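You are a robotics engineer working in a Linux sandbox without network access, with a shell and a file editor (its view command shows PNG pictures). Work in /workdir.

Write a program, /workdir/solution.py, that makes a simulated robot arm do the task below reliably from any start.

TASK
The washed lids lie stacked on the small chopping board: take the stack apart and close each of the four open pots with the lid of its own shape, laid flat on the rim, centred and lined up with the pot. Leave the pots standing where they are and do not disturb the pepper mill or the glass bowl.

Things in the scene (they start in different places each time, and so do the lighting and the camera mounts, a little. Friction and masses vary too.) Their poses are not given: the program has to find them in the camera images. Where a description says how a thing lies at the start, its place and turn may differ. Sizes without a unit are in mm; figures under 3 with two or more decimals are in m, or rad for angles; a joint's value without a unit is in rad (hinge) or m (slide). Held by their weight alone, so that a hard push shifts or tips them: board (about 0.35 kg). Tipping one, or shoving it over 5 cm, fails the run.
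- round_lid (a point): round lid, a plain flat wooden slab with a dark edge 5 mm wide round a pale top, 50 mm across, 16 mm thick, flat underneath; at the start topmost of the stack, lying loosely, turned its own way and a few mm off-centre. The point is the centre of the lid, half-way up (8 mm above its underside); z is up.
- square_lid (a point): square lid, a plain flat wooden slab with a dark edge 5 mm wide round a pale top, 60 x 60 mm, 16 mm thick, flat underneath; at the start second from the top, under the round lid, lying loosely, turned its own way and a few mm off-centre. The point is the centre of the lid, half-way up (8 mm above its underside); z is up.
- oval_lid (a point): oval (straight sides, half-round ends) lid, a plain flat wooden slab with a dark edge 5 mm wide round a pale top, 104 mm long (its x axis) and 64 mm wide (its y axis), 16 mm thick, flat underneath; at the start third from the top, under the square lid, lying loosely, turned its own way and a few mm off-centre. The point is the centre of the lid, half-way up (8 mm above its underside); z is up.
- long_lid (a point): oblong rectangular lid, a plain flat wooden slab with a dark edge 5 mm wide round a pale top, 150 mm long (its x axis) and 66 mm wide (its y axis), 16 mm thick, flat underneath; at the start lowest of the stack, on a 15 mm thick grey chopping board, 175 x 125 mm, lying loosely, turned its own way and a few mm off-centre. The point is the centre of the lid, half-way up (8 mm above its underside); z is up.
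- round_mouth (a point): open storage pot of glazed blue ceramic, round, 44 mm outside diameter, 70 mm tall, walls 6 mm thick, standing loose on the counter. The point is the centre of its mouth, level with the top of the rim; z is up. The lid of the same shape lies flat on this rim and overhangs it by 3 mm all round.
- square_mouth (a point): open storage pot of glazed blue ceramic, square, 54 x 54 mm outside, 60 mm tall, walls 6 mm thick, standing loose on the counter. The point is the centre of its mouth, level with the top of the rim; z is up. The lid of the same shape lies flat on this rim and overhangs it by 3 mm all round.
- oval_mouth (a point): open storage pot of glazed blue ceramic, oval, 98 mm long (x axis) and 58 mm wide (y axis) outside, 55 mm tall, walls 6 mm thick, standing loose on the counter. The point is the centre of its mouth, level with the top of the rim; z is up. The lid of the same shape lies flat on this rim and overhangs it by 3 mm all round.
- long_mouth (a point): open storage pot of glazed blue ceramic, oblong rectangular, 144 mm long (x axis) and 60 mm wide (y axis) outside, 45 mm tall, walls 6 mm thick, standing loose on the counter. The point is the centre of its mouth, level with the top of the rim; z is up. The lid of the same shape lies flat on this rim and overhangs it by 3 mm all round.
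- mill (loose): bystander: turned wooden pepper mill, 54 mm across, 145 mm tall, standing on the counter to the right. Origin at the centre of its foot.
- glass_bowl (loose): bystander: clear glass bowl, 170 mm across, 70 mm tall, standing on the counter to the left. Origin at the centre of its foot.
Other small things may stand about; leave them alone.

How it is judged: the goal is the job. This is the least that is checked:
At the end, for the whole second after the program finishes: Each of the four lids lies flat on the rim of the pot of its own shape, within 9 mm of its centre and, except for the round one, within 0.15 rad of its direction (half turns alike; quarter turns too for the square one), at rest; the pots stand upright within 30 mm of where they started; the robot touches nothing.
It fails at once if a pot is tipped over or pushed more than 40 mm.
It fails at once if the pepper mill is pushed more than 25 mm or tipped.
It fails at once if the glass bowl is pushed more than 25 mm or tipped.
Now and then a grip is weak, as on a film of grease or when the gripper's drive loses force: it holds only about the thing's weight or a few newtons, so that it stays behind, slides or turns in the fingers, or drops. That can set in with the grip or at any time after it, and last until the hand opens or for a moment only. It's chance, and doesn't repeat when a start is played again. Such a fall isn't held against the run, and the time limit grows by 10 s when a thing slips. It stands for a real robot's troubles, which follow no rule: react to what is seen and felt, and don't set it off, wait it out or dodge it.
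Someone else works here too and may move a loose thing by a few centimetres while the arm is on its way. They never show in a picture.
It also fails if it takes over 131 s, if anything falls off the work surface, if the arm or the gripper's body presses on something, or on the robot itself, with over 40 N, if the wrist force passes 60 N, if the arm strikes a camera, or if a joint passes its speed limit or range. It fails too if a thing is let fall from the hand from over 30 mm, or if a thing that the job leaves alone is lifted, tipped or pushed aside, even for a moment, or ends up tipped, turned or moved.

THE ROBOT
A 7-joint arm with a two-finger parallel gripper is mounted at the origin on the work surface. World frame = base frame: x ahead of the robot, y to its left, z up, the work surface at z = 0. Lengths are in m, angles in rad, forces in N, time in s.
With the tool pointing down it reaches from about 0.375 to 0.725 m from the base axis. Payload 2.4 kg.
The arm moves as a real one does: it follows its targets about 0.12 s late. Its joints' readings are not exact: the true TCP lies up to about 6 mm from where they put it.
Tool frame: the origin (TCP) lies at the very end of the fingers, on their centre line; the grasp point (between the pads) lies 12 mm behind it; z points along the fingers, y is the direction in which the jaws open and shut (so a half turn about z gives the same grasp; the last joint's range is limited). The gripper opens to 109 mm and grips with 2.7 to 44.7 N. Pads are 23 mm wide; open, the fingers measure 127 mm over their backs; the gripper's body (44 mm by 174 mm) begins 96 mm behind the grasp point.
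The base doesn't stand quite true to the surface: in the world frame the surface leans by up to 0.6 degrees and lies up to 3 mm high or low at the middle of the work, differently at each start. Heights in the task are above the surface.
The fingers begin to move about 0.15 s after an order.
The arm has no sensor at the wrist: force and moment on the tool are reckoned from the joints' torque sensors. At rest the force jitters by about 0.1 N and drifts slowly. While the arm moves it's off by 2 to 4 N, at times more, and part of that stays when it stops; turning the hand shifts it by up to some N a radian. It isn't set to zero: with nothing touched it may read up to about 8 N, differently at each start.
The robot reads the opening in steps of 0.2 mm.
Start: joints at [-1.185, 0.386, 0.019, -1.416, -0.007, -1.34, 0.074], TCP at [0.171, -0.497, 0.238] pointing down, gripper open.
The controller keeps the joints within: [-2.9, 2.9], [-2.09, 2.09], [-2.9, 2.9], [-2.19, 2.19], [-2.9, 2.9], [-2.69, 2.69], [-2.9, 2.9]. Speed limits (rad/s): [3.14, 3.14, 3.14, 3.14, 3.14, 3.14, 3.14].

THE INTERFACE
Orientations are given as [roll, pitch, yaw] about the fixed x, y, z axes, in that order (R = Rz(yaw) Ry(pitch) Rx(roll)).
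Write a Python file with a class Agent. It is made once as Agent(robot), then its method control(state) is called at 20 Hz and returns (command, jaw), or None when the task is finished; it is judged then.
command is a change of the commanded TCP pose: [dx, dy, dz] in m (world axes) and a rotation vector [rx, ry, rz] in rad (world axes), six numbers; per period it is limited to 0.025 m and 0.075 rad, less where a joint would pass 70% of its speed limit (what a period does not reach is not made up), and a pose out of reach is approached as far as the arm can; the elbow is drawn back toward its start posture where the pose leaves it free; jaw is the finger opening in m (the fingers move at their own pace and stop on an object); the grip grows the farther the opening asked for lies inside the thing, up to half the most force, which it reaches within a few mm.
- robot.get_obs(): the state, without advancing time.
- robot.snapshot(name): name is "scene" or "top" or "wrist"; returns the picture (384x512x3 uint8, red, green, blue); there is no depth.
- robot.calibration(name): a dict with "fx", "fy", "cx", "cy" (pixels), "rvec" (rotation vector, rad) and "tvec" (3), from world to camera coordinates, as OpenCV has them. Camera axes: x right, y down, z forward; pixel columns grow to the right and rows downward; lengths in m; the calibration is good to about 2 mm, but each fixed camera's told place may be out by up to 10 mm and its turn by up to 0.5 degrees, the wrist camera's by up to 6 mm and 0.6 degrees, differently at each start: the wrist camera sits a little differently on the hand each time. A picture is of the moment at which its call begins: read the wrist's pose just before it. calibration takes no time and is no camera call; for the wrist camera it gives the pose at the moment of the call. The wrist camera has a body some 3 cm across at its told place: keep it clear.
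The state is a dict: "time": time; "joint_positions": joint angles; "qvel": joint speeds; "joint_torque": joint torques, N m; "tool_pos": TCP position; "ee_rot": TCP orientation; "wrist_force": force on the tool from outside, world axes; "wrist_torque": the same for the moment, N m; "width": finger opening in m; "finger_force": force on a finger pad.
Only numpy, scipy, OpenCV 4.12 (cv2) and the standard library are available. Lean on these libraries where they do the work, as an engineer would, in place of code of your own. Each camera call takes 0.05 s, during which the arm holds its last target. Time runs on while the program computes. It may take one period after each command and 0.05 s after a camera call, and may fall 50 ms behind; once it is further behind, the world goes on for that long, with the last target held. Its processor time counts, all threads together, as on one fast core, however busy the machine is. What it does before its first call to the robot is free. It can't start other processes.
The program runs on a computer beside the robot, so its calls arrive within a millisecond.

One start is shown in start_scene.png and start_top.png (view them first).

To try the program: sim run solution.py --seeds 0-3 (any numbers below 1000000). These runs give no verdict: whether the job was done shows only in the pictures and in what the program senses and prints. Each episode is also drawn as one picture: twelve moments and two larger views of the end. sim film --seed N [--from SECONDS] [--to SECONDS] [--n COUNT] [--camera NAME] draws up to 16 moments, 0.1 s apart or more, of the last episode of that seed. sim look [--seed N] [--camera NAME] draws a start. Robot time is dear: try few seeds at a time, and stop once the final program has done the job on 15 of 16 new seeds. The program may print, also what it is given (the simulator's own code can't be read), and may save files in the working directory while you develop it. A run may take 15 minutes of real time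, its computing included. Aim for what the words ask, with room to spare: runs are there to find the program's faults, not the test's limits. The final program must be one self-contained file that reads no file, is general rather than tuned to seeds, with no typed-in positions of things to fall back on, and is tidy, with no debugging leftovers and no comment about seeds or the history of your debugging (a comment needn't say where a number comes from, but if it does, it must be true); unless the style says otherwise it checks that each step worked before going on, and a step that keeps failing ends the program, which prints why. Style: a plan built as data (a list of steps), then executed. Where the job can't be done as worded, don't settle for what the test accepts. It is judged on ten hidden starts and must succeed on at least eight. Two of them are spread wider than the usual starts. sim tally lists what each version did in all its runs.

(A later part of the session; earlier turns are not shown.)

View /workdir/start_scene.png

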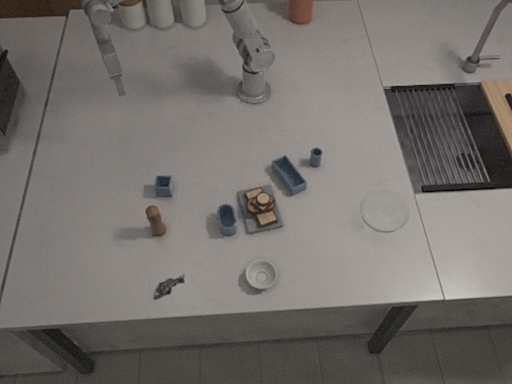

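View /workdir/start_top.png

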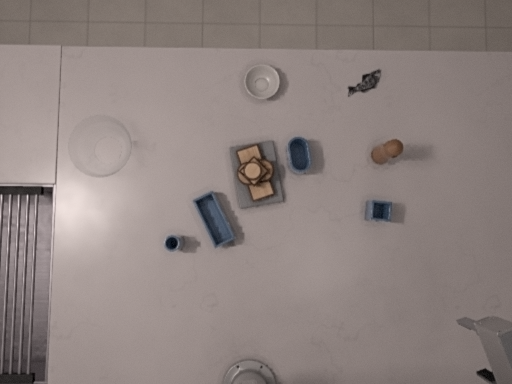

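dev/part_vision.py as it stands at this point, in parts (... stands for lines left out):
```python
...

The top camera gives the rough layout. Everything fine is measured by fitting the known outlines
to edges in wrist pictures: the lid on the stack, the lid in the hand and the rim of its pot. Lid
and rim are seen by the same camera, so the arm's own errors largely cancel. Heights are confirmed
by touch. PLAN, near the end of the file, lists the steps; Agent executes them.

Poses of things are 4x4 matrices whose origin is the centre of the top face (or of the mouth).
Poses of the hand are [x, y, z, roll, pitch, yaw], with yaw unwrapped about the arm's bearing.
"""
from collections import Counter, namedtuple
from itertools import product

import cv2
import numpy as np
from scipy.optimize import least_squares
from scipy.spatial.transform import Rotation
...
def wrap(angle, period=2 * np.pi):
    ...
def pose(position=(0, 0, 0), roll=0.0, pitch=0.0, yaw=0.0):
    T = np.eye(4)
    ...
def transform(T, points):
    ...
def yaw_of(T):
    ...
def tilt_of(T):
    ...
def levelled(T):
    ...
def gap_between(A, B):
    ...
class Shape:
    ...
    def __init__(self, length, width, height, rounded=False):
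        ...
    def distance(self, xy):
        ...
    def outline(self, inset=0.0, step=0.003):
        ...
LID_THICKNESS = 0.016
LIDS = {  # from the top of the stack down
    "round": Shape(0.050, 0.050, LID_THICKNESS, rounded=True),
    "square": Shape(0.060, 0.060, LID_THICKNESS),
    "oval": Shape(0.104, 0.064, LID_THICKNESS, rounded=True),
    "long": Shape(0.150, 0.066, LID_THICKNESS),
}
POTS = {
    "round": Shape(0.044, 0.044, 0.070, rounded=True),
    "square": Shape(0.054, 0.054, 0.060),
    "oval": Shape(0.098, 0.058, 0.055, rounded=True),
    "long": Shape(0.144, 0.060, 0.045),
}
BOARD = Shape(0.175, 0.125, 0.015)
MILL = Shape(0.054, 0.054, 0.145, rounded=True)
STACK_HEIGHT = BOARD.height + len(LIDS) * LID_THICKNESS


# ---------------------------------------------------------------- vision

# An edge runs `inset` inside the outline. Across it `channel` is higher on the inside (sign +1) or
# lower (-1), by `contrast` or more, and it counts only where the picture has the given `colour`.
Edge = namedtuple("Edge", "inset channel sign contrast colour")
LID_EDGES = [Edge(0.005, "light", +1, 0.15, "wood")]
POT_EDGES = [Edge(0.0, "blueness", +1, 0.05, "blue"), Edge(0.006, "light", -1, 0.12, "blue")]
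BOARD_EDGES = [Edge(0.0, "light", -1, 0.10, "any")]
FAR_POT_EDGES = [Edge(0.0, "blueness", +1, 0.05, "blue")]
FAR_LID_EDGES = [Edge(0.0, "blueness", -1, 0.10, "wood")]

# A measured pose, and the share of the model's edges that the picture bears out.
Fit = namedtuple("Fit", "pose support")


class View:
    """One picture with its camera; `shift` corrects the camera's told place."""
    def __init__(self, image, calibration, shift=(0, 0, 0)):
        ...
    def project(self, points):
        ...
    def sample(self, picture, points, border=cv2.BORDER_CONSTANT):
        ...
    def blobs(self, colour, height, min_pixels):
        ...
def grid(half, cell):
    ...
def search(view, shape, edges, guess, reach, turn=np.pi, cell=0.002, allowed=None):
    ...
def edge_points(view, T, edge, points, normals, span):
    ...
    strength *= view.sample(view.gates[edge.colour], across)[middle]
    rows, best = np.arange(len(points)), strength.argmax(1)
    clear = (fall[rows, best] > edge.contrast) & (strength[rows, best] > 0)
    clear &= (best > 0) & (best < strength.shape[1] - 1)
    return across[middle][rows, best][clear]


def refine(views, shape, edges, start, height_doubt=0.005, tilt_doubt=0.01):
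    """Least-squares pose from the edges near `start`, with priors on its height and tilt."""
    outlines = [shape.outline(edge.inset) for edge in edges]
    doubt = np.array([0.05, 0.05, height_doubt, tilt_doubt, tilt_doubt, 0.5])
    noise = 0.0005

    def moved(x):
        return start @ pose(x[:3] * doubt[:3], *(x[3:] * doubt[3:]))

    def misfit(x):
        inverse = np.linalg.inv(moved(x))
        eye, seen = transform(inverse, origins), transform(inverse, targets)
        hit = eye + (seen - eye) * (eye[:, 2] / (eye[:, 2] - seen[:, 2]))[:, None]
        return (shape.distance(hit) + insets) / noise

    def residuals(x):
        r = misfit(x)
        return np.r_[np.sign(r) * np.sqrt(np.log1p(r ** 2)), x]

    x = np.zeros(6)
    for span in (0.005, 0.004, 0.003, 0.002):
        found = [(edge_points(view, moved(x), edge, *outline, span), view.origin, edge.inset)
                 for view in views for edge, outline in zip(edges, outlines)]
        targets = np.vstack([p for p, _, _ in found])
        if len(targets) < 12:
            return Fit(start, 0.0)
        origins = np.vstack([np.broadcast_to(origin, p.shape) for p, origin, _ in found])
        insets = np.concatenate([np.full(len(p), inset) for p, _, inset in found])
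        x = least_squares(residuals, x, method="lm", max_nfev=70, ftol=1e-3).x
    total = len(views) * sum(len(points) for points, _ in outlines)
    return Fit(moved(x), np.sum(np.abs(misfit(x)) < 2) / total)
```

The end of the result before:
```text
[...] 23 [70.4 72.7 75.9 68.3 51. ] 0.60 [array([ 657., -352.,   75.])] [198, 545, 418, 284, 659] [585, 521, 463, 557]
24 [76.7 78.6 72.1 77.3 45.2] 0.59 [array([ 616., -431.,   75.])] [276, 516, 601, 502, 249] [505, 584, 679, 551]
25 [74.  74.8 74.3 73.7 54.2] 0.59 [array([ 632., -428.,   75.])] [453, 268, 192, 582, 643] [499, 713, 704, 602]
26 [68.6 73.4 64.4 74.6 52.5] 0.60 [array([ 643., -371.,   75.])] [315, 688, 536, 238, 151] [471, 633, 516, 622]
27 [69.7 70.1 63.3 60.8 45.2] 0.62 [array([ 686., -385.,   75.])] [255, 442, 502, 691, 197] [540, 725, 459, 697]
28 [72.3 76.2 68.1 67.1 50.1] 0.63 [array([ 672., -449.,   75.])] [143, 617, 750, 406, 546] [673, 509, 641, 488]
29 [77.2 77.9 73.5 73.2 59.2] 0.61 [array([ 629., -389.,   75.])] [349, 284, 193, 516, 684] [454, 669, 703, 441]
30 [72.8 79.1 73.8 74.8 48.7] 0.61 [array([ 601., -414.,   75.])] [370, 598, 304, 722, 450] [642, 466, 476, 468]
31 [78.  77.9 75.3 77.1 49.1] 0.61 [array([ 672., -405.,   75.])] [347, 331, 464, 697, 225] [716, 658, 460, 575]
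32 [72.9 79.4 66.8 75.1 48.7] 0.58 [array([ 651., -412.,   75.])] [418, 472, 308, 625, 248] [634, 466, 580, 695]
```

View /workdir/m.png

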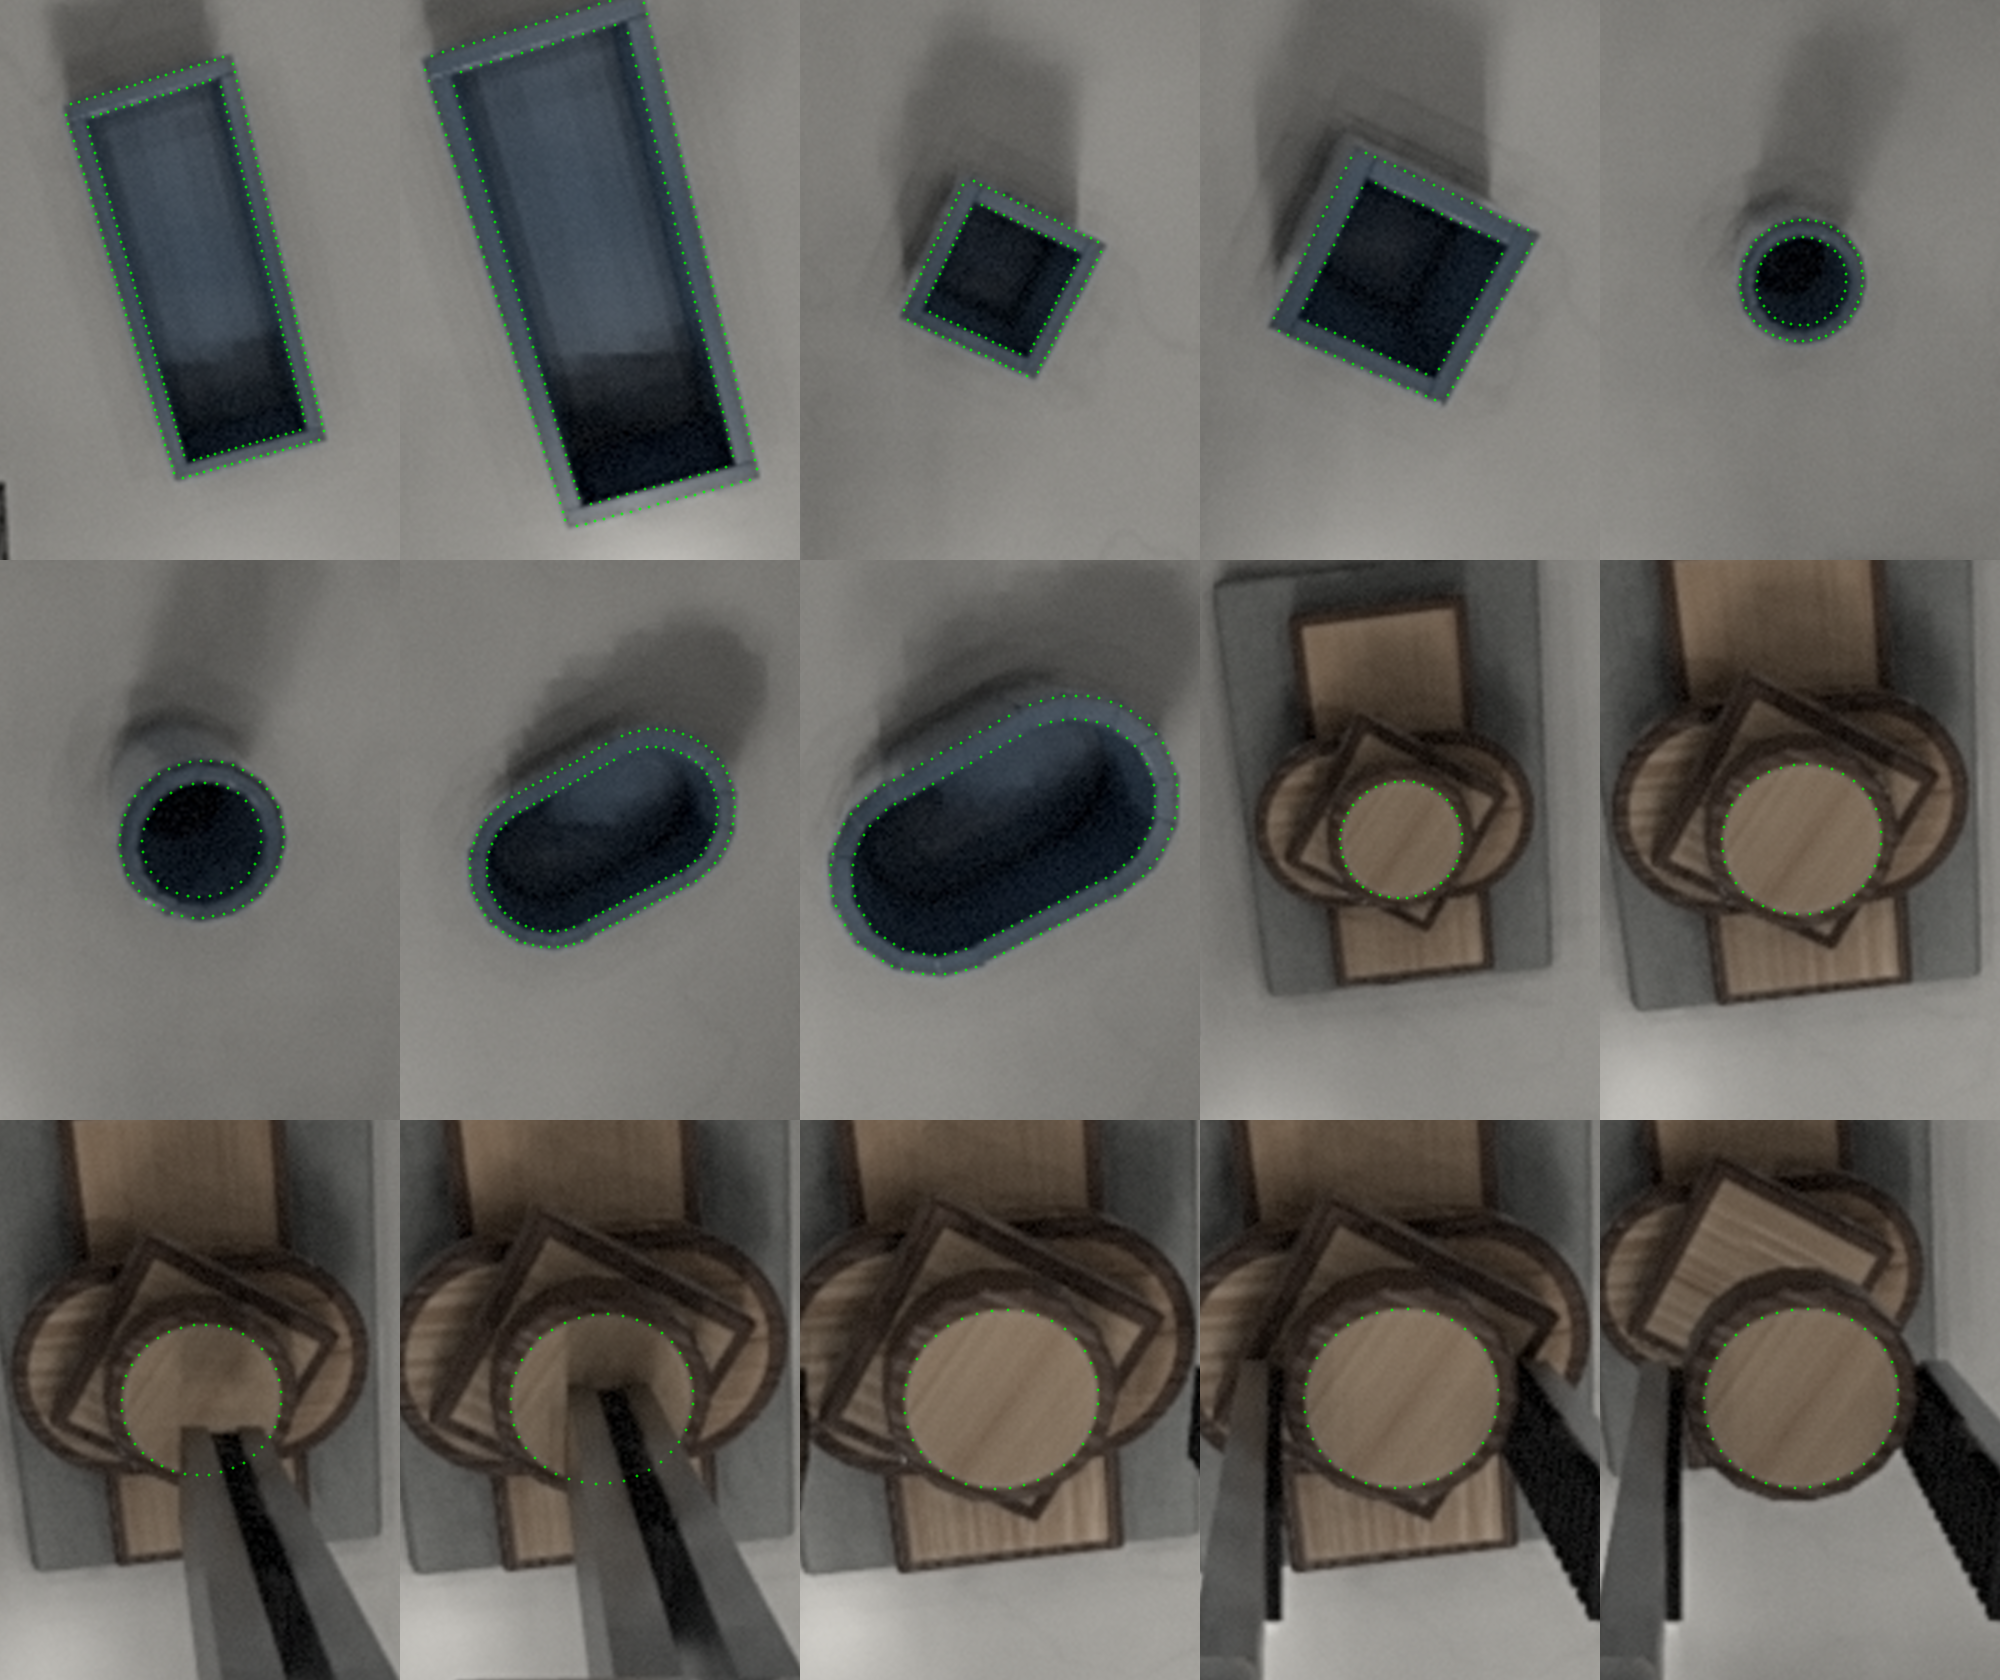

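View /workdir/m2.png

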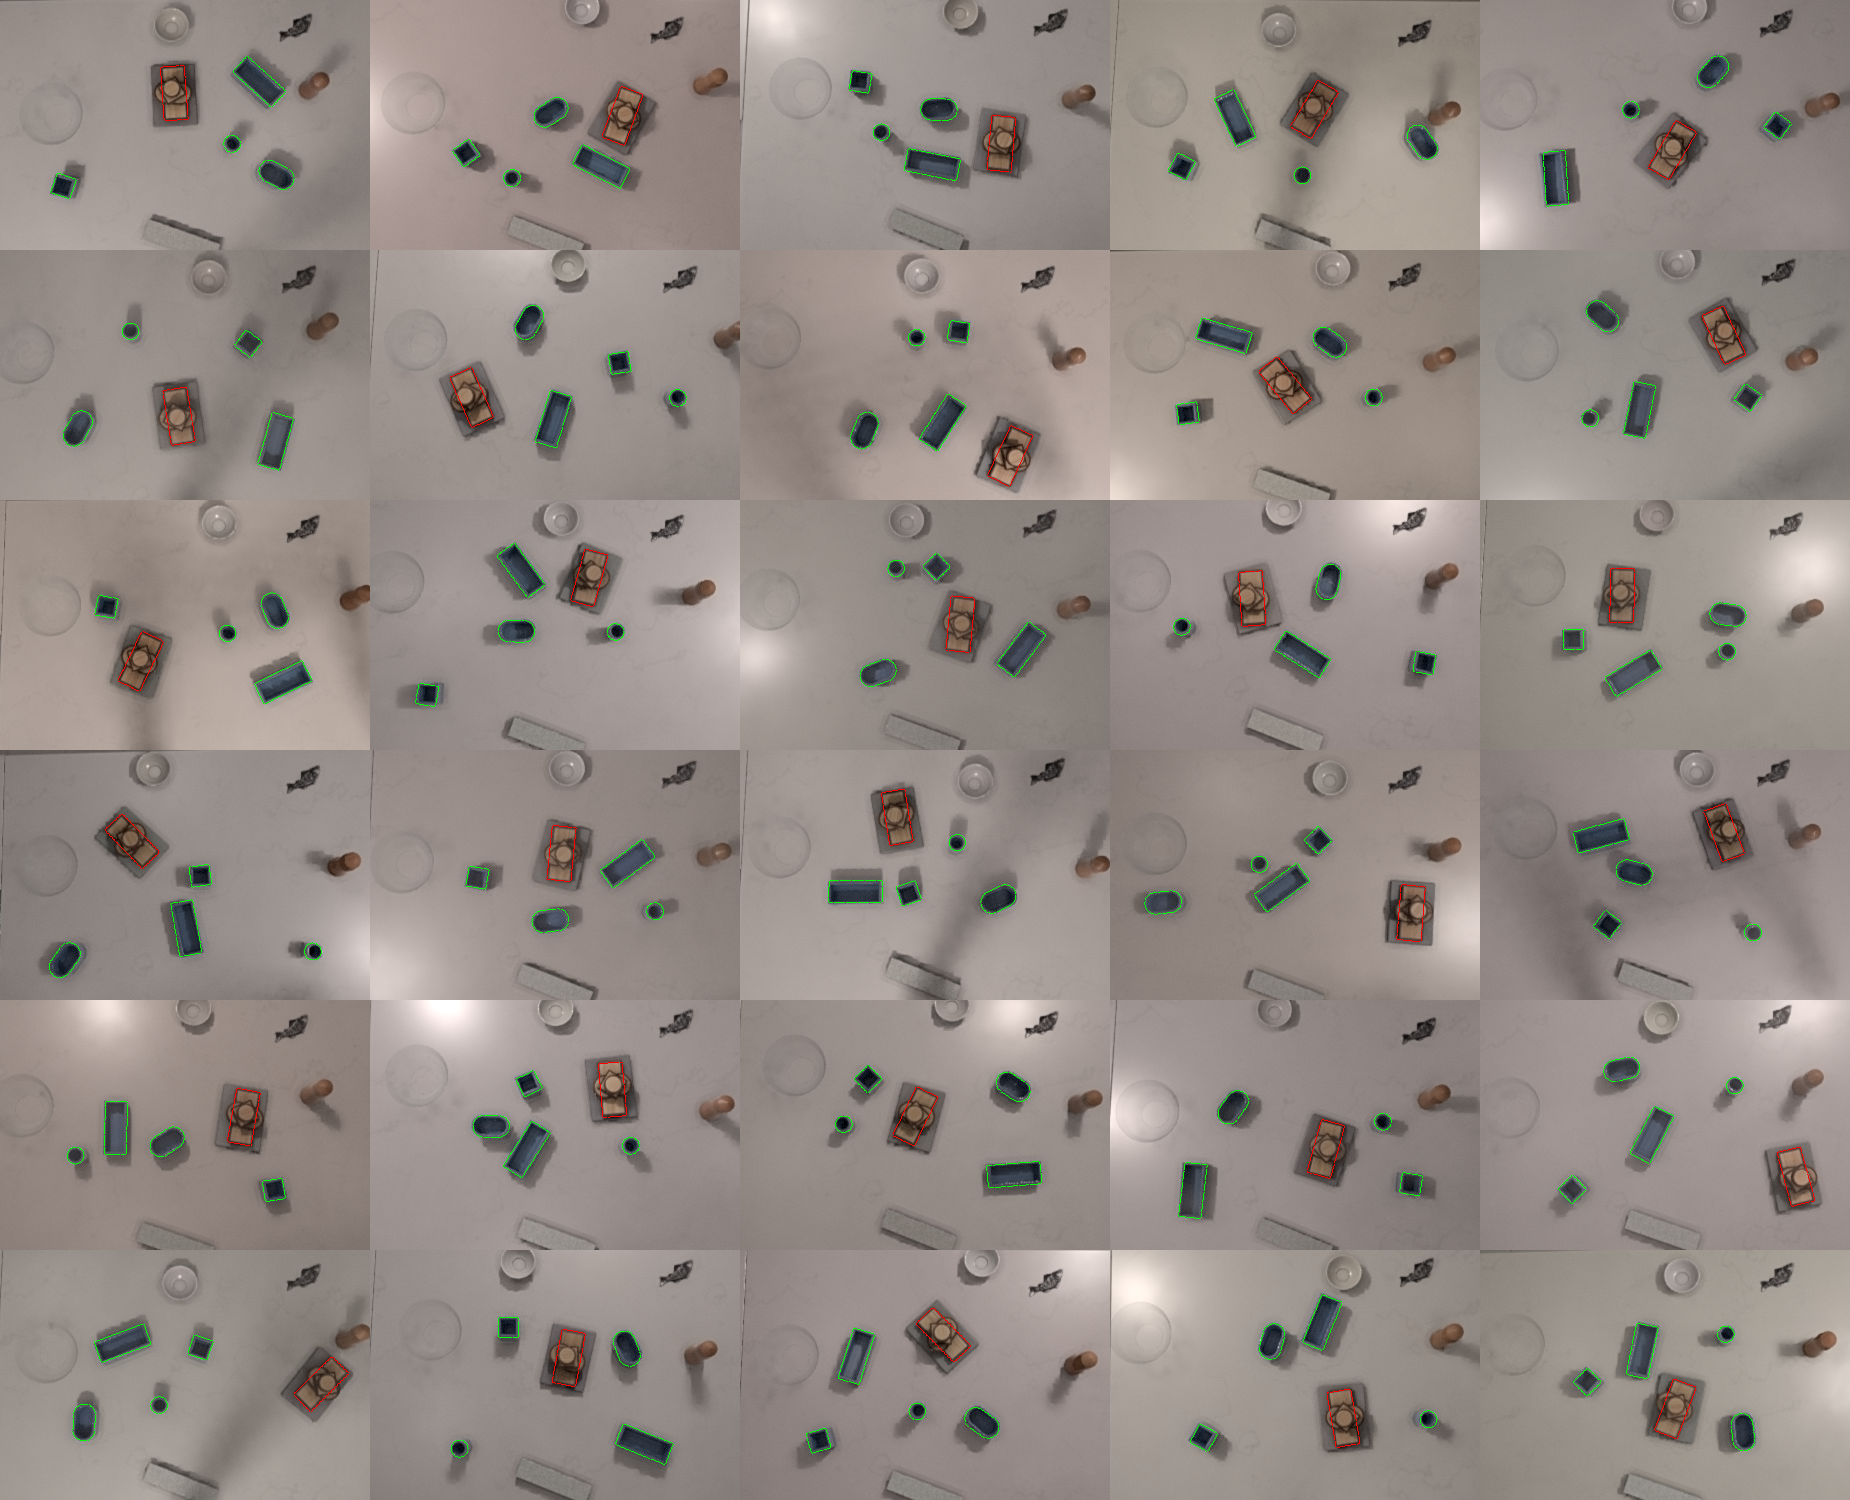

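```bash
cd /workdir; python3 - <<'E'
s=open('dev/part_vision.py').read()
s=s.replace('''Poses of the hand are [x, y, z, roll, pitch, yaw], with yaw unwrapped about the arm's bearing.
''','''The hand's frame is the tool frame turned over, so that z is up and the jaws still move along y.
''')
s=s.replace('''# An edge runs `inset` inside the outline. Across it `channel` is higher on the inside (sign +1) or
# lower (-1), by `contrast` or more, and it counts only where the picture has the given `colour`.
Edge = namedtuple("Edge", "inset channel sign contrast colour")
LID_EDGES = [Edge(0.005, "light", +1, 0.15, "wood")]
POT_EDGES = [Edge(0.0, "blueness", +1, 0.05, "blue"), Edge(0.006, "light", -1, 0.12, "blue")]
BOARD_EDGES = [Edge(0.0, "light", -1, 0.10, "any")]
FAR_POT_EDGES = [Edge(0.0, "blueness", +1, 0.05, "blue")]
FAR_LID_EDGES = [Edge(0.0, "blueness", -1, 0.10, "wood")]
''','''# An edge runs `inset` inside the outline, give or take `slack`. Across it `channel` is higher on
# the inside (sign +1) or lower (-1) by `contrast` or more. It counts only next to `colour`.
Edge = namedtuple("Edge", "inset slack channel sign contrast colour")
PALE_TOP = Edge(0.005, 0.00002, "light", +1, 0.15, "wood")
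WOOD_OUTLINE = Edge(0.0, 0.001, "blueness", -1, 0.10, "wood")
RIM_OUTSIDE = Edge(0.0, 0.0008, "blueness", +1, 0.05, "blue")
RIM_INSIDE = Edge(0.006, 0.0008, "light", -1, 0.12, "blue")
BOARD_OUTLINE = Edge(0.0, 0.001, "light", -1, 0.10, "any")
''')
s=s.replace('''    doubt = np.array([0.05, 0.05, height_doubt, tilt_doubt, tilt_doubt, 0.5])
''','''    doubt = np.array([0.05, 0.05, height_doubt, tilt_doubt, tilt_doubt, 0.5])
    insets, slacks = np.array([(edge.inset, edge.slack) for edge in edges]).T
''')
s=s.replace("*(x[3:] * doubt[3:]))","*(x[3:6] * doubt[3:]))")
s=s.replace("def refine(views,","def refine(view,")
a=s.index("    def misfit(x):")
s=s[:a]+'''    def misfit(x):
        inverse = np.linalg.inv(moved(x))
        eye, seen = transform(inverse, view.origin), transform(inverse, targets)
        hit = eye + (seen - eye) * eye[2] / (eye[2] - seen[:, 2:])
        return (shape.distance(hit) + (insets + slacks * x[6:])[which]) / noise

    def residuals(x):
        r = misfit(x)
        return np.r_[np.sign(r) * np.sqrt(np.log1p(r ** 2)), x]

    x = np.zeros(6 + len(edges))
    for span in (0.005, 0.004, 0.003, 0.002):
        found = [edge_points(view, moved(x), edge, *outline, span)
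                 for edge, outline in zip(edges, outlines)]
        targets = np.vstack(found)
        if len(targets) < 12:
            return Fit(start, 0.0)
        which = np.repeat(np.arange(len(edges)), [len(points) for points in found])
        x = least_squares(residuals, x, method="lm", max_nfev=70, ftol=1e-3).x
    return Fit(moved(x), np.sum(np.abs(misfit(x)) < 2) / sum(len(points) for points, _ in outlines))


def best_of(fits):
    return max(fits, key=lambda fit: fit.support)


def fit_pot(view, name, guess, reach):
    edges = [RIM_OUTSIDE, RIM_INSIDE]
    rough = search(view, POTS[name], edges, guess, reach, cell=0.0025)
    return refine(view, POTS[name], edges, rough.pose, height_doubt=0.004)


def fit_lid(view, name, guess, reach, turn=np.pi):
    """The lid's pose, height and tilt included, from the outline of its pale top."""
    rough = search(view, LIDS[name], [PALE_TOP], guess, reach, turn, cell=0.0025)
    return refine(view, LIDS[name], [PALE_TOP], rough.pose, height_doubt=0.015, tilt_doubt=0.15)
'''
open('dev/part_vision.py','w').write(s)
E
cat > dev/part_ctl.py <<'E'


# ---------------------------------------------------------------- the arm

PERIOD = 0.05
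FULLY_OPEN = 0.109
TURN_OVER = pose(roll=np.pi)
REACH = (0.375, 0.725)
MAX_TWIST = 2.5  # of the hand against the arm's bearing, inside the last joint's range


class StepFailed(Exception):
    """A step did not work out. `resume` names the step to go on from, if not the usual one."""

    def __init__(self, why, resume=None):
        super().__init__(why)
        self.resume = resume


def to_polar(T):
    """A hand pose as radius, bearing, height, roll, pitch and twist against the bearing."""
    x, y, z = T[:3, 3]
    roll, pitch, yaw = Rotation.from_matrix(T[:3, :3]).as_euler("xyz")
    bearing = np.arctan2(y, x)
    return np.array([np.hypot(x, y), bearing, z, roll, pitch, wrap(yaw - bearing)])


def from_polar(q):
    radius, bearing, z, roll, pitch, twist = q
    return pose((radius * np.cos(bearing), radius * np.sin(bearing), z), roll, pitch, bearing + twist)


def at_height(T, z):
    return pose((0, 0, z - T[2, 3])) @ T


def raised(T, dz):
    return pose((0, 0, dz)) @ T


def difference(goal, start):
    """The command that leads from one pose to another."""
    turn = Rotation.from_matrix(goal[:3, :3] @ start[:3, :3].T).as_rotvec()
    return np.r_[goal[:3, 3] - start[:3, 3], turn]


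class Arm:
    """Motions, written as generators that yield one (command, jaw) for each control period."""

    def __init__(self, robot):
        self.robot = robot
        self.target = self.hand
        self.jaw = FULLY_OPEN
        self.held_width = None

    @property
    def hand(self):
        state = self.robot.get_obs()
        return pose(state["tool_pos"], *state["ee_rot"]) @ TURN_OVER

    def read(self, key):
        return np.array(self.robot.get_obs()[key])

    def step(self, goal):
        command, self.target = difference(goal, self.target), goal
        yield command, self.jaw
        if self.held_width and self.read("width") < self.held_width - 0.005:
            self.held_width = None
            raise StepFailed("the lid slipped out of the fingers", resume="find")

    def wait(self, seconds):
        for _ in range(round(seconds / PERIOD)):
            yield from self.step(self.target)

    def settle(self):
        """Come to rest, and make up what the arm has fallen short of its target."""
        yield from self.wait(0.3)
        goal, self.target = self.target, self.hand
        if np.abs(difference(goal, self.target)).max() < 0.015:
            yield from self.step(goal)
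            yield from self.wait(0.15)

    def move(self, goal, speed=0.45):
        """A smooth move that arcs round the base; it stops if the hand meets resistance."""
        a, b = to_polar(self.target), to_polar(goal)
        length = np.linalg.norm([b[0] - a[0], (b[1] - a[1]) * max(a[0], b[0]), b[2] - a[2]])
        turn = np.linalg.norm([*(b - a)[3:5], b[1] + b[5] - a[1] - a[5]])
        acceleration = 1.0 if self.held_width else 1.8
        duration = max(1.5 * length / speed, 1.5 * turn / 1.35, np.sqrt(6 * length / acceleration))
        calm = self.read("wrist_force")
        for u in np.linspace(0, 1, 1 + int(np.ceil(duration / PERIOD)))[1:]:
            yield from self.step(from_polar(a + (b - a) * u * u * (3 - 2 * u)))
            if np.linalg.norm(self.read("wrist_force") - calm) > 18:
                yield from self.step(raised(self.hand, 0.002))
                raise StepFailed("the hand ran into something")

    def feel_towards(self, goal, speed):
        """Creep to `goal`, keeping the hand's attitude. Returns True if stopped by a touch."""
        start = self.target
        way = goal[:3, 3] - start[:3, 3]
        count = max(1, int(np.ceil(np.linalg.norm(way) / (speed * PERIOD))))
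        forces = [self.read("wrist_force")[2]]
        for k in range(1, count + 5):
            yield from self.step(pose(way * min(k / count, 1)) @ start)
            forces.append(self.read("wrist_force")[2])
            if forces[-1] - min(forces[-5:]) > 4.5 or forces[-1] - forces[0] > 9:
                yield from self.step(at_height(self.target, self.hand[2, 3]))
                yield from self.wait(0.15)
                return True
        return False

    def set_jaw(self, opening):
        """Order an opening and wait until the fingers have stopped."""
        self.jaw, self.held_width = opening, None
        yield from self.wait(0.25)
        for _ in range(25):
            before = self.read("width")
            yield from self.wait(PERIOD)
            if abs(self.read("width") - before) < 0.0005:
                break
        return float(self.read("width"))


def hand_points(opening):
    """Sample points, in the hand's frame, of the undersides of the fingers and of the body."""
    fingers = [(x, side * (opening / 2 + y), z) for x, side, y, z in
               product((-0.012, 0, 0.012), (-1, 1), (0, 0.009), (0, 0.02, 0.05))]
    body = list(product((-0.022, 0.022), np.linspace(-0.087, 0.087, 9), (0.085,)))
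    return np.array(fingers + body + [(0.095, 0.023, 0.16)])


# ---------------------------------------------------------------- the steps

GRIP_DEPTH = 0.0125  # fingertips below the lid's top: clear of whatever the lid lies on
JAW_PLAY = 0.018
LOW_ROUTE = 0.115    # fingertip height that clears the closed pots and the stack
HIGH_ROUTE = 0.175   # and the mill too
MILL_BERTH = 0.17
LEVEL = 0.07         # a measured tilt below this is taken for noise
MAX_HAND_TILT = 0.4
SEEN = 0.65          # support at which a fit is believed


class Job:
    """What is known of the scene, and the steps that the plan is made of."""

    def __init__(self, robot):
        self.robot = robot
        self.arm = Arm(robot)
        self.pots, self.lids = {}, {}
        self.board = self.mill = None
        self.floor = 0.0
        self.camera_shift = np.zeros(3)  # of the wrist camera, in the hand's frame
        self.in_hand = None              # the carried lid's pose in the hand's frame
        self.seat = None                 # the hand's pose that puts this lid on its pot

    # ---- looking

    def look(self, camera="wrist"):
        """A view, and the hand's pose at that moment."""
        hand, calibration = self.arm.hand, self.robot.calibration(camera)
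        shift = hand[:3, :3] @ self.camera_shift if camera == "wrist" else np.zeros(3)
        return View(self.robot.snapshot(camera), calibration, shift), hand

    def see_lid(self, view, name, reach):
        """Update the lid's pose if it shows near where it is thought to be."""
        fit = fit_lid(view, name, self.lids[name], reach)
        if fit.support >= SEEN:
            self.lids[name] = levelled(fit.pose) if tilt_of(fit.pose) < LEVEL else fit.pose
        return fit.support >= SEEN

    def see_held_lid(self, view, hand, name):
        """Update the carried lid's pose in the hand; it may have slid, or swung about the jaws."""
        fit = fit_lid(view, name, hand @ self.in_hand, 0.015, turn=0)
        if fit.support < 0.8:
            swung = [hand @ pose((0, 0, 0.005), pitch=p) for p in np.linspace(-0.8, 1.4, 12)]
            fit = best_of([fit] + [fit_lid(view, name, T, 0.03, turn=0) for T in swung])
        if fit.support < SEEN:
            self.in_hand = pose(pitch=-np.pi / 2)  # its top is turned away from the camera
        else:
            T = np.linalg.inv(hand) @ fit.pose
            pitch = np.arctan2(T[0, 2], T[2, 2])
            twist = 0.0 if LIDS[name].circular or abs(pitch) > LEVEL else yaw_of(T)
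            self.in_hand = pose(T[:3, 3], pitch=pitch if abs(pitch) > LEVEL else 0.0, yaw=twist)
        self.lids[name] = hand @ self.in_hand
        if tilt_of(self.in_hand) > MAX_HAND_TILT:
            raise StepFailed("the lid has swung round in the fingers", resume="find")

    def see_surroundings(self, view, name):
        """Measure the things round a stray lid, so that the fingers can keep clear of them."""
        def near(T):
            return gap_between(T, self.lids[name]) < 0.22

        for other in LIDS:
            if near(self.pots[other]):
                fit = fit_pot(view, other, self.pots[other], 0.05)
                if fit.support > 0.5:
                    self.pots[other] = fit.pose
            if other != name and near(self.lids[other]):
                fit = fit_lid(view, other, self.lids[other], 0.03)
                if fit.support > 0.45:
                    self.lids[other] = fit.pose
        if near(self.board):
            fit = search(view, BOARD, [BOARD_OUTLINE], self.board, 0.05, turn=0.6, cell=0.003)
            if fit.support > 0.25:
                self.board = fit.pose

    # ---- choosing poses and routes

    def obstacles(self, but):
        things = [(BOARD, self.board), (MILL, self.mill)]
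        things += [(POTS[name], T) for name, T in self.pots.items()]
        return things + [(LIDS[name], T) for name, T in self.lids.items() if name != but]

    def clearance(self, points, but):
        """Least sideways distance of the points from the things that reach up to them."""
        least = np.inf
        for shape, T in self.obstacles(but):
            local = transform(np.linalg.inv(T), points)
            least = np.min(shape.distance(local[local[:, 2] < 0.001]), initial=least)
        return least

    def effort(self, goal):
        """How awkward a hand pose is to get to from here."""
        radius, _, _, _, _, twist = to_polar(goal)
        wrist = np.linalg.norm(transform(goal, np.array([0, 0, 0.25]))[:2])
        beyond = max(0, REACH[0] - min(radius, wrist), max(radius, wrist) - REACH[1])
        return (abs(twist - to_polar(self.arm.target)[5]) + 0.6 * abs(twist) + 100 * beyond
                + 100 * (abs(twist) > MAX_TWIST))

    def route_height(self, start, goal):
        path = np.linspace(to_polar(start), to_polar(goal), 20)
        by_mill = min(gap_between(from_polar(q), self.mill) for q in path) < MILL_BERTH
        return self.floor + (HIGH_ROUTE if by_mill else LOW_ROUTE)

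    def travel(self, goal):
        """Rise to a safe height and cross to a point above `goal`, or to `goal` if that is higher."""
        arm = self.arm
        height = self.route_height(arm.target, goal)
        if arm.target[2, 3] < height - 0.005:
            yield from arm.move(at_height(arm.target, height))
        yield from arm.move(at_height(goal, max(height, goal[2, 3])))

    @staticmethod
    def turns(name):
        """The turns about its own axis that leave a lid looking the same."""
        step = np.pi / 12 if LIDS[name].circular else LIDS[name].period
        return [pose(yaw=yaw) for yaw in np.arange(0, 2 * np.pi - 1e-6, step)]

    def choose_grasp(self, name):
        """The hand's pose and opening: central and unhindered where that can be had."""
        shape = LIDS[name]
        slides = grid((max(shape.length - shape.width, 0.001) / 2, 0), 0.015)[0, :, 0]
        options = []
        for turn, slide, play in product(self.turns(name), slides, (JAW_PLAY, 0.008)):
            if abs(slide) > (shape.length - shape.width) / 2 + 0.004:
                continue
            T = self.lids[name] @ turn @ pose((slide, 0, -GRIP_DEPTH))
            room = self.clearance(transform(T, hand_points(shape.width + play)), name)
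            cost = self.effort(T) + 200 * (abs(slide) + JAW_PLAY - play) + 1500 * max(0, 0.008 - room)
            options.append((cost, T, shape.width + play))
        return min(options, key=lambda option: option[0])[1:]

    def viewpoint(self, position, height):
        """A level hand pose whose camera looks down on `position`."""
        radius, bearing = to_polar(pose(position))[:2]
        twist = np.clip(to_polar(self.arm.target)[5], -1.5, 1.5)
        return from_polar([np.clip(radius, *REACH), bearing, self.floor + height, 0, 0, twist])

    # ---- steps

    def survey(self):
        """Find the pots, the stack and the mill in the top camera's picture."""
        view, _ = self.look("top")
        self.pots = {}

        def free(points):
            gaps = [POTS[name].distance(transform(np.linalg.inv(T), points)) for name, T in self.pots.items()]
            return np.min([np.ones(points.shape[:2]), *gaps], axis=0) > 0.015

        def scan(what, shape, edge, height, enough):
            fit = search(view, shape, [edge], pose((0.5, 0, height)), (0.32, 0.55), cell=0.004, allowed=free)
            if fit.support < enough:
                raise StepFailed(f"the top camera does not show {what}")
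            return fit.pose

        for name in reversed(POTS):
            self.pots[name] = scan(f"the {name} pot", POTS[name], RIM_OUTSIDE, POTS[name].height, 0.3)
        base = scan("the stack", LIDS["long"], WOOD_OUTLINE, BOARD.height + LID_THICKNESS, 0.25)
        self.board = at_height(base, BOARD.height)
        self.lids = {name: at_height(base, STACK_HEIGHT - k * LID_THICKNESS) for k, name in enumerate(LIDS)}
        others = [pose(p) for p in view.blobs("wood", MILL.height / 2, 80) if 0.15 < p[0] < 0.9 and -0.7 < p[1] < 0]
        others = [T for T in others if gap_between(T, base) > 0.07]
        if not others:
            raise StepFailed("the top camera does not show the pepper mill")
        self.mill = at_height(others[0], MILL.height)
        yield from self.arm.wait(PERIOD)

    def gauge(self, name):
        """Look at the top lid with the hand turned two ways, then touch it. This gives the wrist
        camera's true place on the hand and the counter's height."""
        arm, sights = self.arm, []
        self.camera_shift = np.zeros(3)
        arm.jaw = FULLY_OPEN
        for twist in (-0.7, 0.7):
            radius, bearing = to_polar(self.lids[name])[:2]
            yield from self.travel(from_polar([radius, bearing, LOW_ROUTE, 0, 0, twist]))
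            yield from arm.settle()
            view, hand = self.look()
            if not self.see_lid(view, name, 0.08):
                raise StepFailed("the top lid is not in sight")
            sights.append((hand[:3, :3], self.lids[name][:3, 3]))
        (R1, p1), (R2, p2) = sights
        shift = np.r_[np.linalg.solve((R1 - R2)[:2, :2], (p2 - p1)[:2]), 0]
        if np.linalg.norm(shift) > 0.011:
            raise StepFailed("the stack moved between the two looks")
        top = pose(p2 + R2 @ shift, yaw=yaw_of(hand))
        arm.jaw = 0.0
        yield from arm.move(raised(top, 0.014))
        yield from arm.set_jaw(0.0)
        touched = yield from arm.feel_towards(raised(top, -0.014), 0.012)
        height = arm.hand[2, 3]
        yield from arm.move(raised(arm.target, 0.015))
        if not touched or abs(height - top[2, 3]) > 0.010:
            raise StepFailed("the top lid was not felt where it was seen")
        shift[2] = height - top[2, 3]
        self.camera_shift, self.floor = shift, height - STACK_HEIGHT
        for k, lid in enumerate(LIDS):
            self.lids[lid][:3, 3] = *top[:2, 3], height - k * LID_THICKNESS
        self.pots = {pot: at_height(T, self.floor + POTS[pot].height) for pot, T in self.pots.items()}
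        self.board, self.mill = raised(self.board, self.floor), raised(self.mill, self.floor)

    def find(self, name):
        """Locate the lid: where it is thought to lie or, failing that, anywhere on the counter."""
        arm = self.arm
        if arm.held_width:
            yield from self.set_down(name)
        yield from arm.set_jaw(max(arm.jaw, LIDS[name].width + JAW_PLAY))
        if self.in_hand is None:
            yield from self.travel(self.viewpoint(self.lids[name][:3, 3], LOW_ROUTE))
            yield from arm.wait(0.3)
            if self.see_lid(self.look()[0], name, 0.06):
                return
        last_place = self.lids[name][:3, 3] if self.in_hand is None else arm.hand[:3, 3]
        self.in_hand = None
        if (yield from self.hunt(name, last_place)):
            return
        yield from self.park()
        view, _ = self.look("top")
        known = [self.mill] + [T for other, T in self.lids.items() if other != name]
        patches = [pose(p) for p in view.blobs("wood", 0.03, 40) if 0.25 < np.hypot(*p[:2]) < 0.85 and p[0] > 0]
        patches.sort(key=lambda T: -min(gap_between(T, other) for other in known))
        for T in patches[:3]:
            if (yield from self.hunt(name, T[:3, 3])):
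                return
        raise StepFailed("the lid is nowhere to be seen with its top up")

    def hunt(self, name, position):
        """Search a wide patch for a lid that may lie at any height, flat or leaning."""
        self.arm.jaw = FULLY_OPEN
        yield from self.travel(self.viewpoint(position, HIGH_ROUTE))
        yield from self.arm.wait(0.4)
        view, hand = self.look()
        centre = transform(hand, np.array([0.03, 0.0, 0.0]))[:2]
        fit = best_of(fit_lid(view, name, pose((*centre, self.floor + z)), 0.15) for z in (0.016, 0.045, 0.075))
        if fit.support < 0.85:
            leaning = [pose(fit.pose[:3, 3], yaw=way) @ pose(pitch=tilt)
                       for tilt, way in product((0.4, 0.8), np.arange(8) * np.pi / 4)]
            fit = best_of([fit] + [fit_lid(view, name, T, 0.03) for T in leaning])
        if fit.support < SEEN or not 0.005 < fit.pose[2, 3] - self.floor < 0.11:
            return False
        self.lids[name] = levelled(fit.pose) if tilt_of(fit.pose) < LEVEL else fit.pose
        self.see_surroundings(view, name)
        return True

    def set_down(self, name):
        """Lay a badly held lid on a free part of the counter, to be gripped afresh."""
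        arm = self.arm
        spots = [from_polar([radius, bearing, self.floor, 0, 0, 0]) for radius, bearing in
                 product(np.linspace(0.46, 0.62, 5), np.linspace(-0.6, 0.35, 15))]
        spot = max(spots, key=lambda T: min(self.clearance(T[None, :3, 3], name), 0.14)
                   - 0.05 * gap_between(T, arm.target))
        swing = np.arctan2(self.in_hand[0, 2], self.in_hand[2, 2])
        goal = spot @ pose(pitch=-np.clip(swing, -0.6, 0.6))
        corners = np.array(list(product((-LIDS[name].half[0], LIDS[name].half[0]), [0], (0, -LID_THICKNESS))))
        hang = self.floor - transform(goal @ self.in_hand, corners)[:, 2].min()
        yield from self.travel(raised(goal, HIGH_ROUTE))
        yield from arm.move(raised(goal, max(hang, 0.006) + 0.025))
        yield from arm.wait(0.2)
        if not (yield from arm.feel_towards(raised(goal, -0.01), 0.02)):
            raise StepFailed("the counter was not felt")
        yield from arm.set_jaw(LIDS[name].width + JAW_PLAY)

    def approach(self, name):
        """Bring the open fingers just above the lid, looking again in case it has been moved."""
        arm = self.arm
        grasp, opening = self.choose_grasp(name)
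        arm.jaw = opening
        yield from self.travel(grasp @ pose((0, 0, 0.035)))
        for _ in range(3):
            yield from arm.move(grasp @ pose((0, 0, GRIP_DEPTH + 0.015)))
            yield from arm.settle()
            if not self.see_lid(self.look()[0], name, 0.05):
                raise StepFailed("the lid is not under the hand")
            before, (grasp, arm.jaw) = grasp, self.choose_grasp(name)
            if gap_between(before, grasp) < 0.005 and np.abs(difference(before, grasp)[3:]).max() < 0.15:
                self.grasp_pose = grasp
                return
            yield from self.travel(grasp @ pose((0, 0, 0.035)))
        raise StepFailed("the lid does not keep still")

    def grip(self, name):
        """Lower the fingers beside the lid and close them."""
        arm, grasp, width = self.arm, self.grasp_pose, LIDS[name].width
        yield from arm.move(grasp @ pose((0, 0, GRIP_DEPTH + 0.007)))
        yield from arm.wait(0.15)
        if (yield from arm.feel_towards(grasp, 0.025)):
            yield from arm.move(raised(arm.target, 0.002))
            if arm.target[2, 3] - grasp[2, 3] > GRIP_DEPTH - 0.005:
                raise StepFailed("a finger met something on the way down")
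        opening = yield from arm.set_jaw(width - 0.015)
        if abs(opening - width) > 0.004:
            raise StepFailed(f"the fingers closed to {opening * 1000:.0f} mm")
        arm.held_width = opening
        self.in_hand = pose((np.linalg.inv(arm.hand) @ self.lids[name])[:3, 3] * (1, 0, 1))

    def lift(self, name):
        """Lift the lid a little, see that it has come along, then raise it."""
        arm = self.arm
        yield from arm.move(raised(arm.target, 0.02), speed=0.06)
        yield from arm.move(at_height(levelled(arm.target), max(self.floor + LOW_ROUTE, arm.target[2, 3])))
        yield from arm.wait(0.2)
        self.see_held_lid(*self.look(), name)

    def seats(self, name):
        """The hand poses that lay the carried lid on its pot."""
        on_rim = raised(levelled(self.pots[name]), LID_THICKNESS)
        return [on_rim @ turn @ np.linalg.inv(self.in_hand) for turn in self.turns(name)]

    def aim(self, name):
        """Carry the lid to beside its pot, where one picture shows both the lid and the whole rim."""
        arm, shape = self.arm, LIDS[name]
        aside = pose((-0.06, -0.01, 0) if shape.length == shape.width else (-0.045, -0.09, 0))
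        for _ in range(3):
            seat = min(self.seats(name), key=lambda T: self.effort(T) + self.effort(levelled(T) @ aside))
            yield from self.travel(levelled(seat) @ aside)
            yield from arm.wait(0.35)
            view, hand = self.look()
            self.see_held_lid(view, hand, name)
            fit = fit_pot(view, name, self.pots[name], 0.07)
            moved = gap_between(fit.pose, self.pots[name])
            if fit.support > 0.3:
                self.pots[name] = at_height(fit.pose, self.floor + POTS[name].height) if moved > 0.025 else fit.pose
            if fit.support >= SEEN and moved <= 0.025:
                return
        raise StepFailed("the pot's rim is not in sight")

    def misplacement(self, name):
        """Why the lid is not flat, centred and lined up over its pot, or None if it is."""
        lid, pot, shape = self.lids[name], self.pots[name], LIDS[name]
        if gap_between(lid, pot) > 0.004:
            return f"the lid is {gap_between(lid, pot) * 1000:.0f} mm off centre"
        if tilt_of(lid) > 1.5 * LEVEL:
            return "the lid is not flat"
        if not shape.circular and abs(wrap(yaw_of(lid) - yaw_of(pot), shape.period)) > 0.06:
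            return "the lid is not lined up"
        return None

    def lower(self, name):
        """Bring the lid over the rim and lower it until the rim is felt."""
        arm = self.arm

        def nearest_seat():
            return min(self.seats(name), key=lambda T: np.linalg.norm(difference(T, arm.target)[3:]))

        yield from self.travel(nearest_seat())
        yield from arm.move(raised(nearest_seat(), 0.02))
        yield from arm.settle()
        self.see_held_lid(*self.look(), name)
        seat = nearest_seat()
        yield from arm.move(raised(seat, 0.009))
        yield from arm.wait(0.15)
        touched = yield from arm.feel_towards(raised(seat, -0.010), 0.014)
        self.see_held_lid(*self.look(), name)
        pushed_up = self.lids[name][2, 3] - (raised(seat, -0.010) @ self.in_hand)[2, 3]
        if not touched:
            raise StepFailed("the rim was not felt")
        if self.misplacement(name):
            raise StepFailed(self.misplacement(name))

    def release(self, name):
        """Let go, draw the fingers up and see that the lid lies as it should."""
        arm = self.arm
        yield from arm.set_jaw(LIDS[name].width + JAW_PLAY)
        self.in_hand = None
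        yield from arm.move(arm.target @ pose((0, 0, 0.035)), speed=0.12)
        yield from arm.wait(0.25)
        if not self.see_lid(self.look()[0], name, 0.03):
            raise StepFailed("the lid is not on its pot")
        if self.misplacement(name):
            raise StepFailed(self.misplacement(name))

    def park(self):
        """Withdraw to the side, out of the top camera's way."""
        yield from self.travel(from_polar([0.45, -1.2, self.floor + HIGH_ROUTE, 0, 0, 0]))
        yield from self.arm.wait(0.3)


# ---------------------------------------------------------------- the plan

# `action` is a method of Job. When it fails, the plan goes back to the lid's step `retry_from`.
Step = namedtuple("Step", "action lid retry_from")
PLAN = [Step("survey", None, "survey"), Step("gauge", "round", "gauge")]
PLAN += [Step(action, lid, retry_from) for lid in LIDS for action, retry_from in (
    ("find", "find"),
    ("approach", "find"),
    ("grip", "find"),
    ("lift", "find"),
    ("aim", "aim"),
    ("lower", "aim"),
    ("release", "find"),
)]
PLAN += [Step("park", None, "park")]
MAX_FAILURES = 4


def execute(plan, job):
    """Run the steps in order, going back after a failure; a step that keeps failing ends the run."""
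    index_of = {(step.action, step.lid): i for i, step in enumerate(plan)}
    failures, i = Counter(), 0
    while i < len(plan):
        step = plan[i]
        try:
            yield from getattr(job, step.action)(*([step.lid] if step.lid else []))
            i += 1
        except StepFailed as failure:
            failures[i] += 1
            print(f"{job.arm.read('time'):.1f} s: {step.action} {step.lid or ''} failed: {failure}")
            if failures[i] >= MAX_FAILURES:
                print(f"Giving up: this step has failed {MAX_FAILURES} times.")
                return
            i = index_of[failure.resume or step.retry_from, step.lid]
    print("All four pots are closed.")


class Agent:
    def __init__(self, robot):
        self.run = execute(PLAN, Job(robot))

    def control(self, state):
        return next(self.run, None)
E
cat > dev/part_dbg.py <<'E'


# ======== development wrapper
import pickle, time as _t
np.set_printoptions(precision=1, suppress=True, linewidth=200)
_LOG=[]; _TR=[]; _J=[None]
_look=Job.look
def look(self,camera='wrist'):
    st=self.robot.get_obs(); c=self.robot.calibration(camera)
    snap=self.robot.snapshot
    class R:
        def __getattr__(s,k): return getattr(r,k)
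        def snapshot(s,n):
            im=snap(n); _LOG.append(dict(step=_J[0],cam=n,st=st,c=c,im=im,shift=self.camera_shift.copy(),floor=self.floor,fits=[])); return im
    r=self.robot; self.robot=R()
    try: return _look(self,camera)
    finally: self.robot=r
Job.look=look
def _wf(f,kind):
    def g(view,name,guess,*a,**k):
        r=f(view,name,guess,*a,**k); _LOG[-1]['fits'].append((kind,name,r.pose,r.support,guess.copy())); return r
    return g
fit_lid=_wf(fit_lid,'lid'); fit_pot=_wf(fit_pot,'pot')
def _ws(a):
    f=getattr(Job,a)
    def g(self,*x):
        _J[0]=(a,)+x
        yield from f(self,*x)
        t=float(self.arm.read('time'))
        if a=='gauge': print('%.1f gauge'%t,self.camera_shift*1e3,'floor %.1f'%(self.floor*1e3))
        if a=='release':
            n=x[0]; L,P=self.lids[n],self.pots[n]
            print('%.1f %s placed'%(t,n),(L[:3,3]-P[:3,3])*1e3,'yaw %.3f'%(0 if n=='round' else wrap(yaw_of(L)-yaw_of(P),LIDS[n].period)))
    setattr(Job,a,g)
for _a in {s.action for s in PLAN}: _ws(_a)
_A=Agent
class Agent(_A):
    def __init__(s,robot): super().__init__(robot); s.tag=_t.time_ns()%10**9
    def control(s,state):
        try: r=super().control(state)
        except Exception:
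            import traceback; print(traceback.format_exc()); r=None
        if r is not None: r=HOOK(state,r)
        _TR.append((_J[0],state,r))
        if r is None or (state['time']>128 and not hasattr(s,'d')):
            s.d=1; pickle.dump((_LOG,_TR),open('data/r_%d.pkl'%s.tag,'wb')); print('log',s.tag)
        return r
def HOOK(state,r): return r
E
cat dev/part_vision.py dev/part_ctl.py > solution.py; cat solution.py dev/part_dbg.py > dev/dbg.py; sim run dev/dbg.py --seeds 6,4
```

```text
seed 6: ran (64.85 s, 0.9 s of it while the program computed)
  peaks (forces smoothed over 0.04 s; joint_speed as a share of its limit): {'wrist_N': 10.43, 'joint_speed': 0.42}
  printed:
    9.0 gauge [-0.   1.4 -6. ] floor 4.1
    20.2 round placed [ 0.4  0.6 16.9] yaw 0.000
    34.0 square placed [ 0.2  1.  14.6] yaw 0.002
    47.1 oval placed [-0.1 -0.3 19.1] yaw 0.001
    61.8 long placed [ 0.9  0.6 17. ] yaw 0.001
    All four pots are closed.
    log 905691263
seed 4: ran (66.49 s, 0.84 s of it while the program computed)
  peaks (forces smoothed over 0.04 s; joint_speed as a share of its limit): {'wrist_N': 7.64, 'joint_speed': 0.4}
  printed:
    8.4 gauge [-1.2 -0.9  3.3] floor 4.1
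    19.6 round placed [-0.1  0.5 17.2] yaw 0.000
    31.8 square placed [ 0.7  0.4 17. ] yaw -0.011
    46.4 oval placed [ 0.3  0.7 15.2] yaw -0.006
    61.4 long placed [-0.1  0.2 15.6] yaw -0.009
    All four pots are closed.
    log 904973972
seed 4 drawn, picture: /workdir/pics/film_5_4.png
seed 6 drawn, picture: /workdir/pics/film_5_6.png
2 run
```

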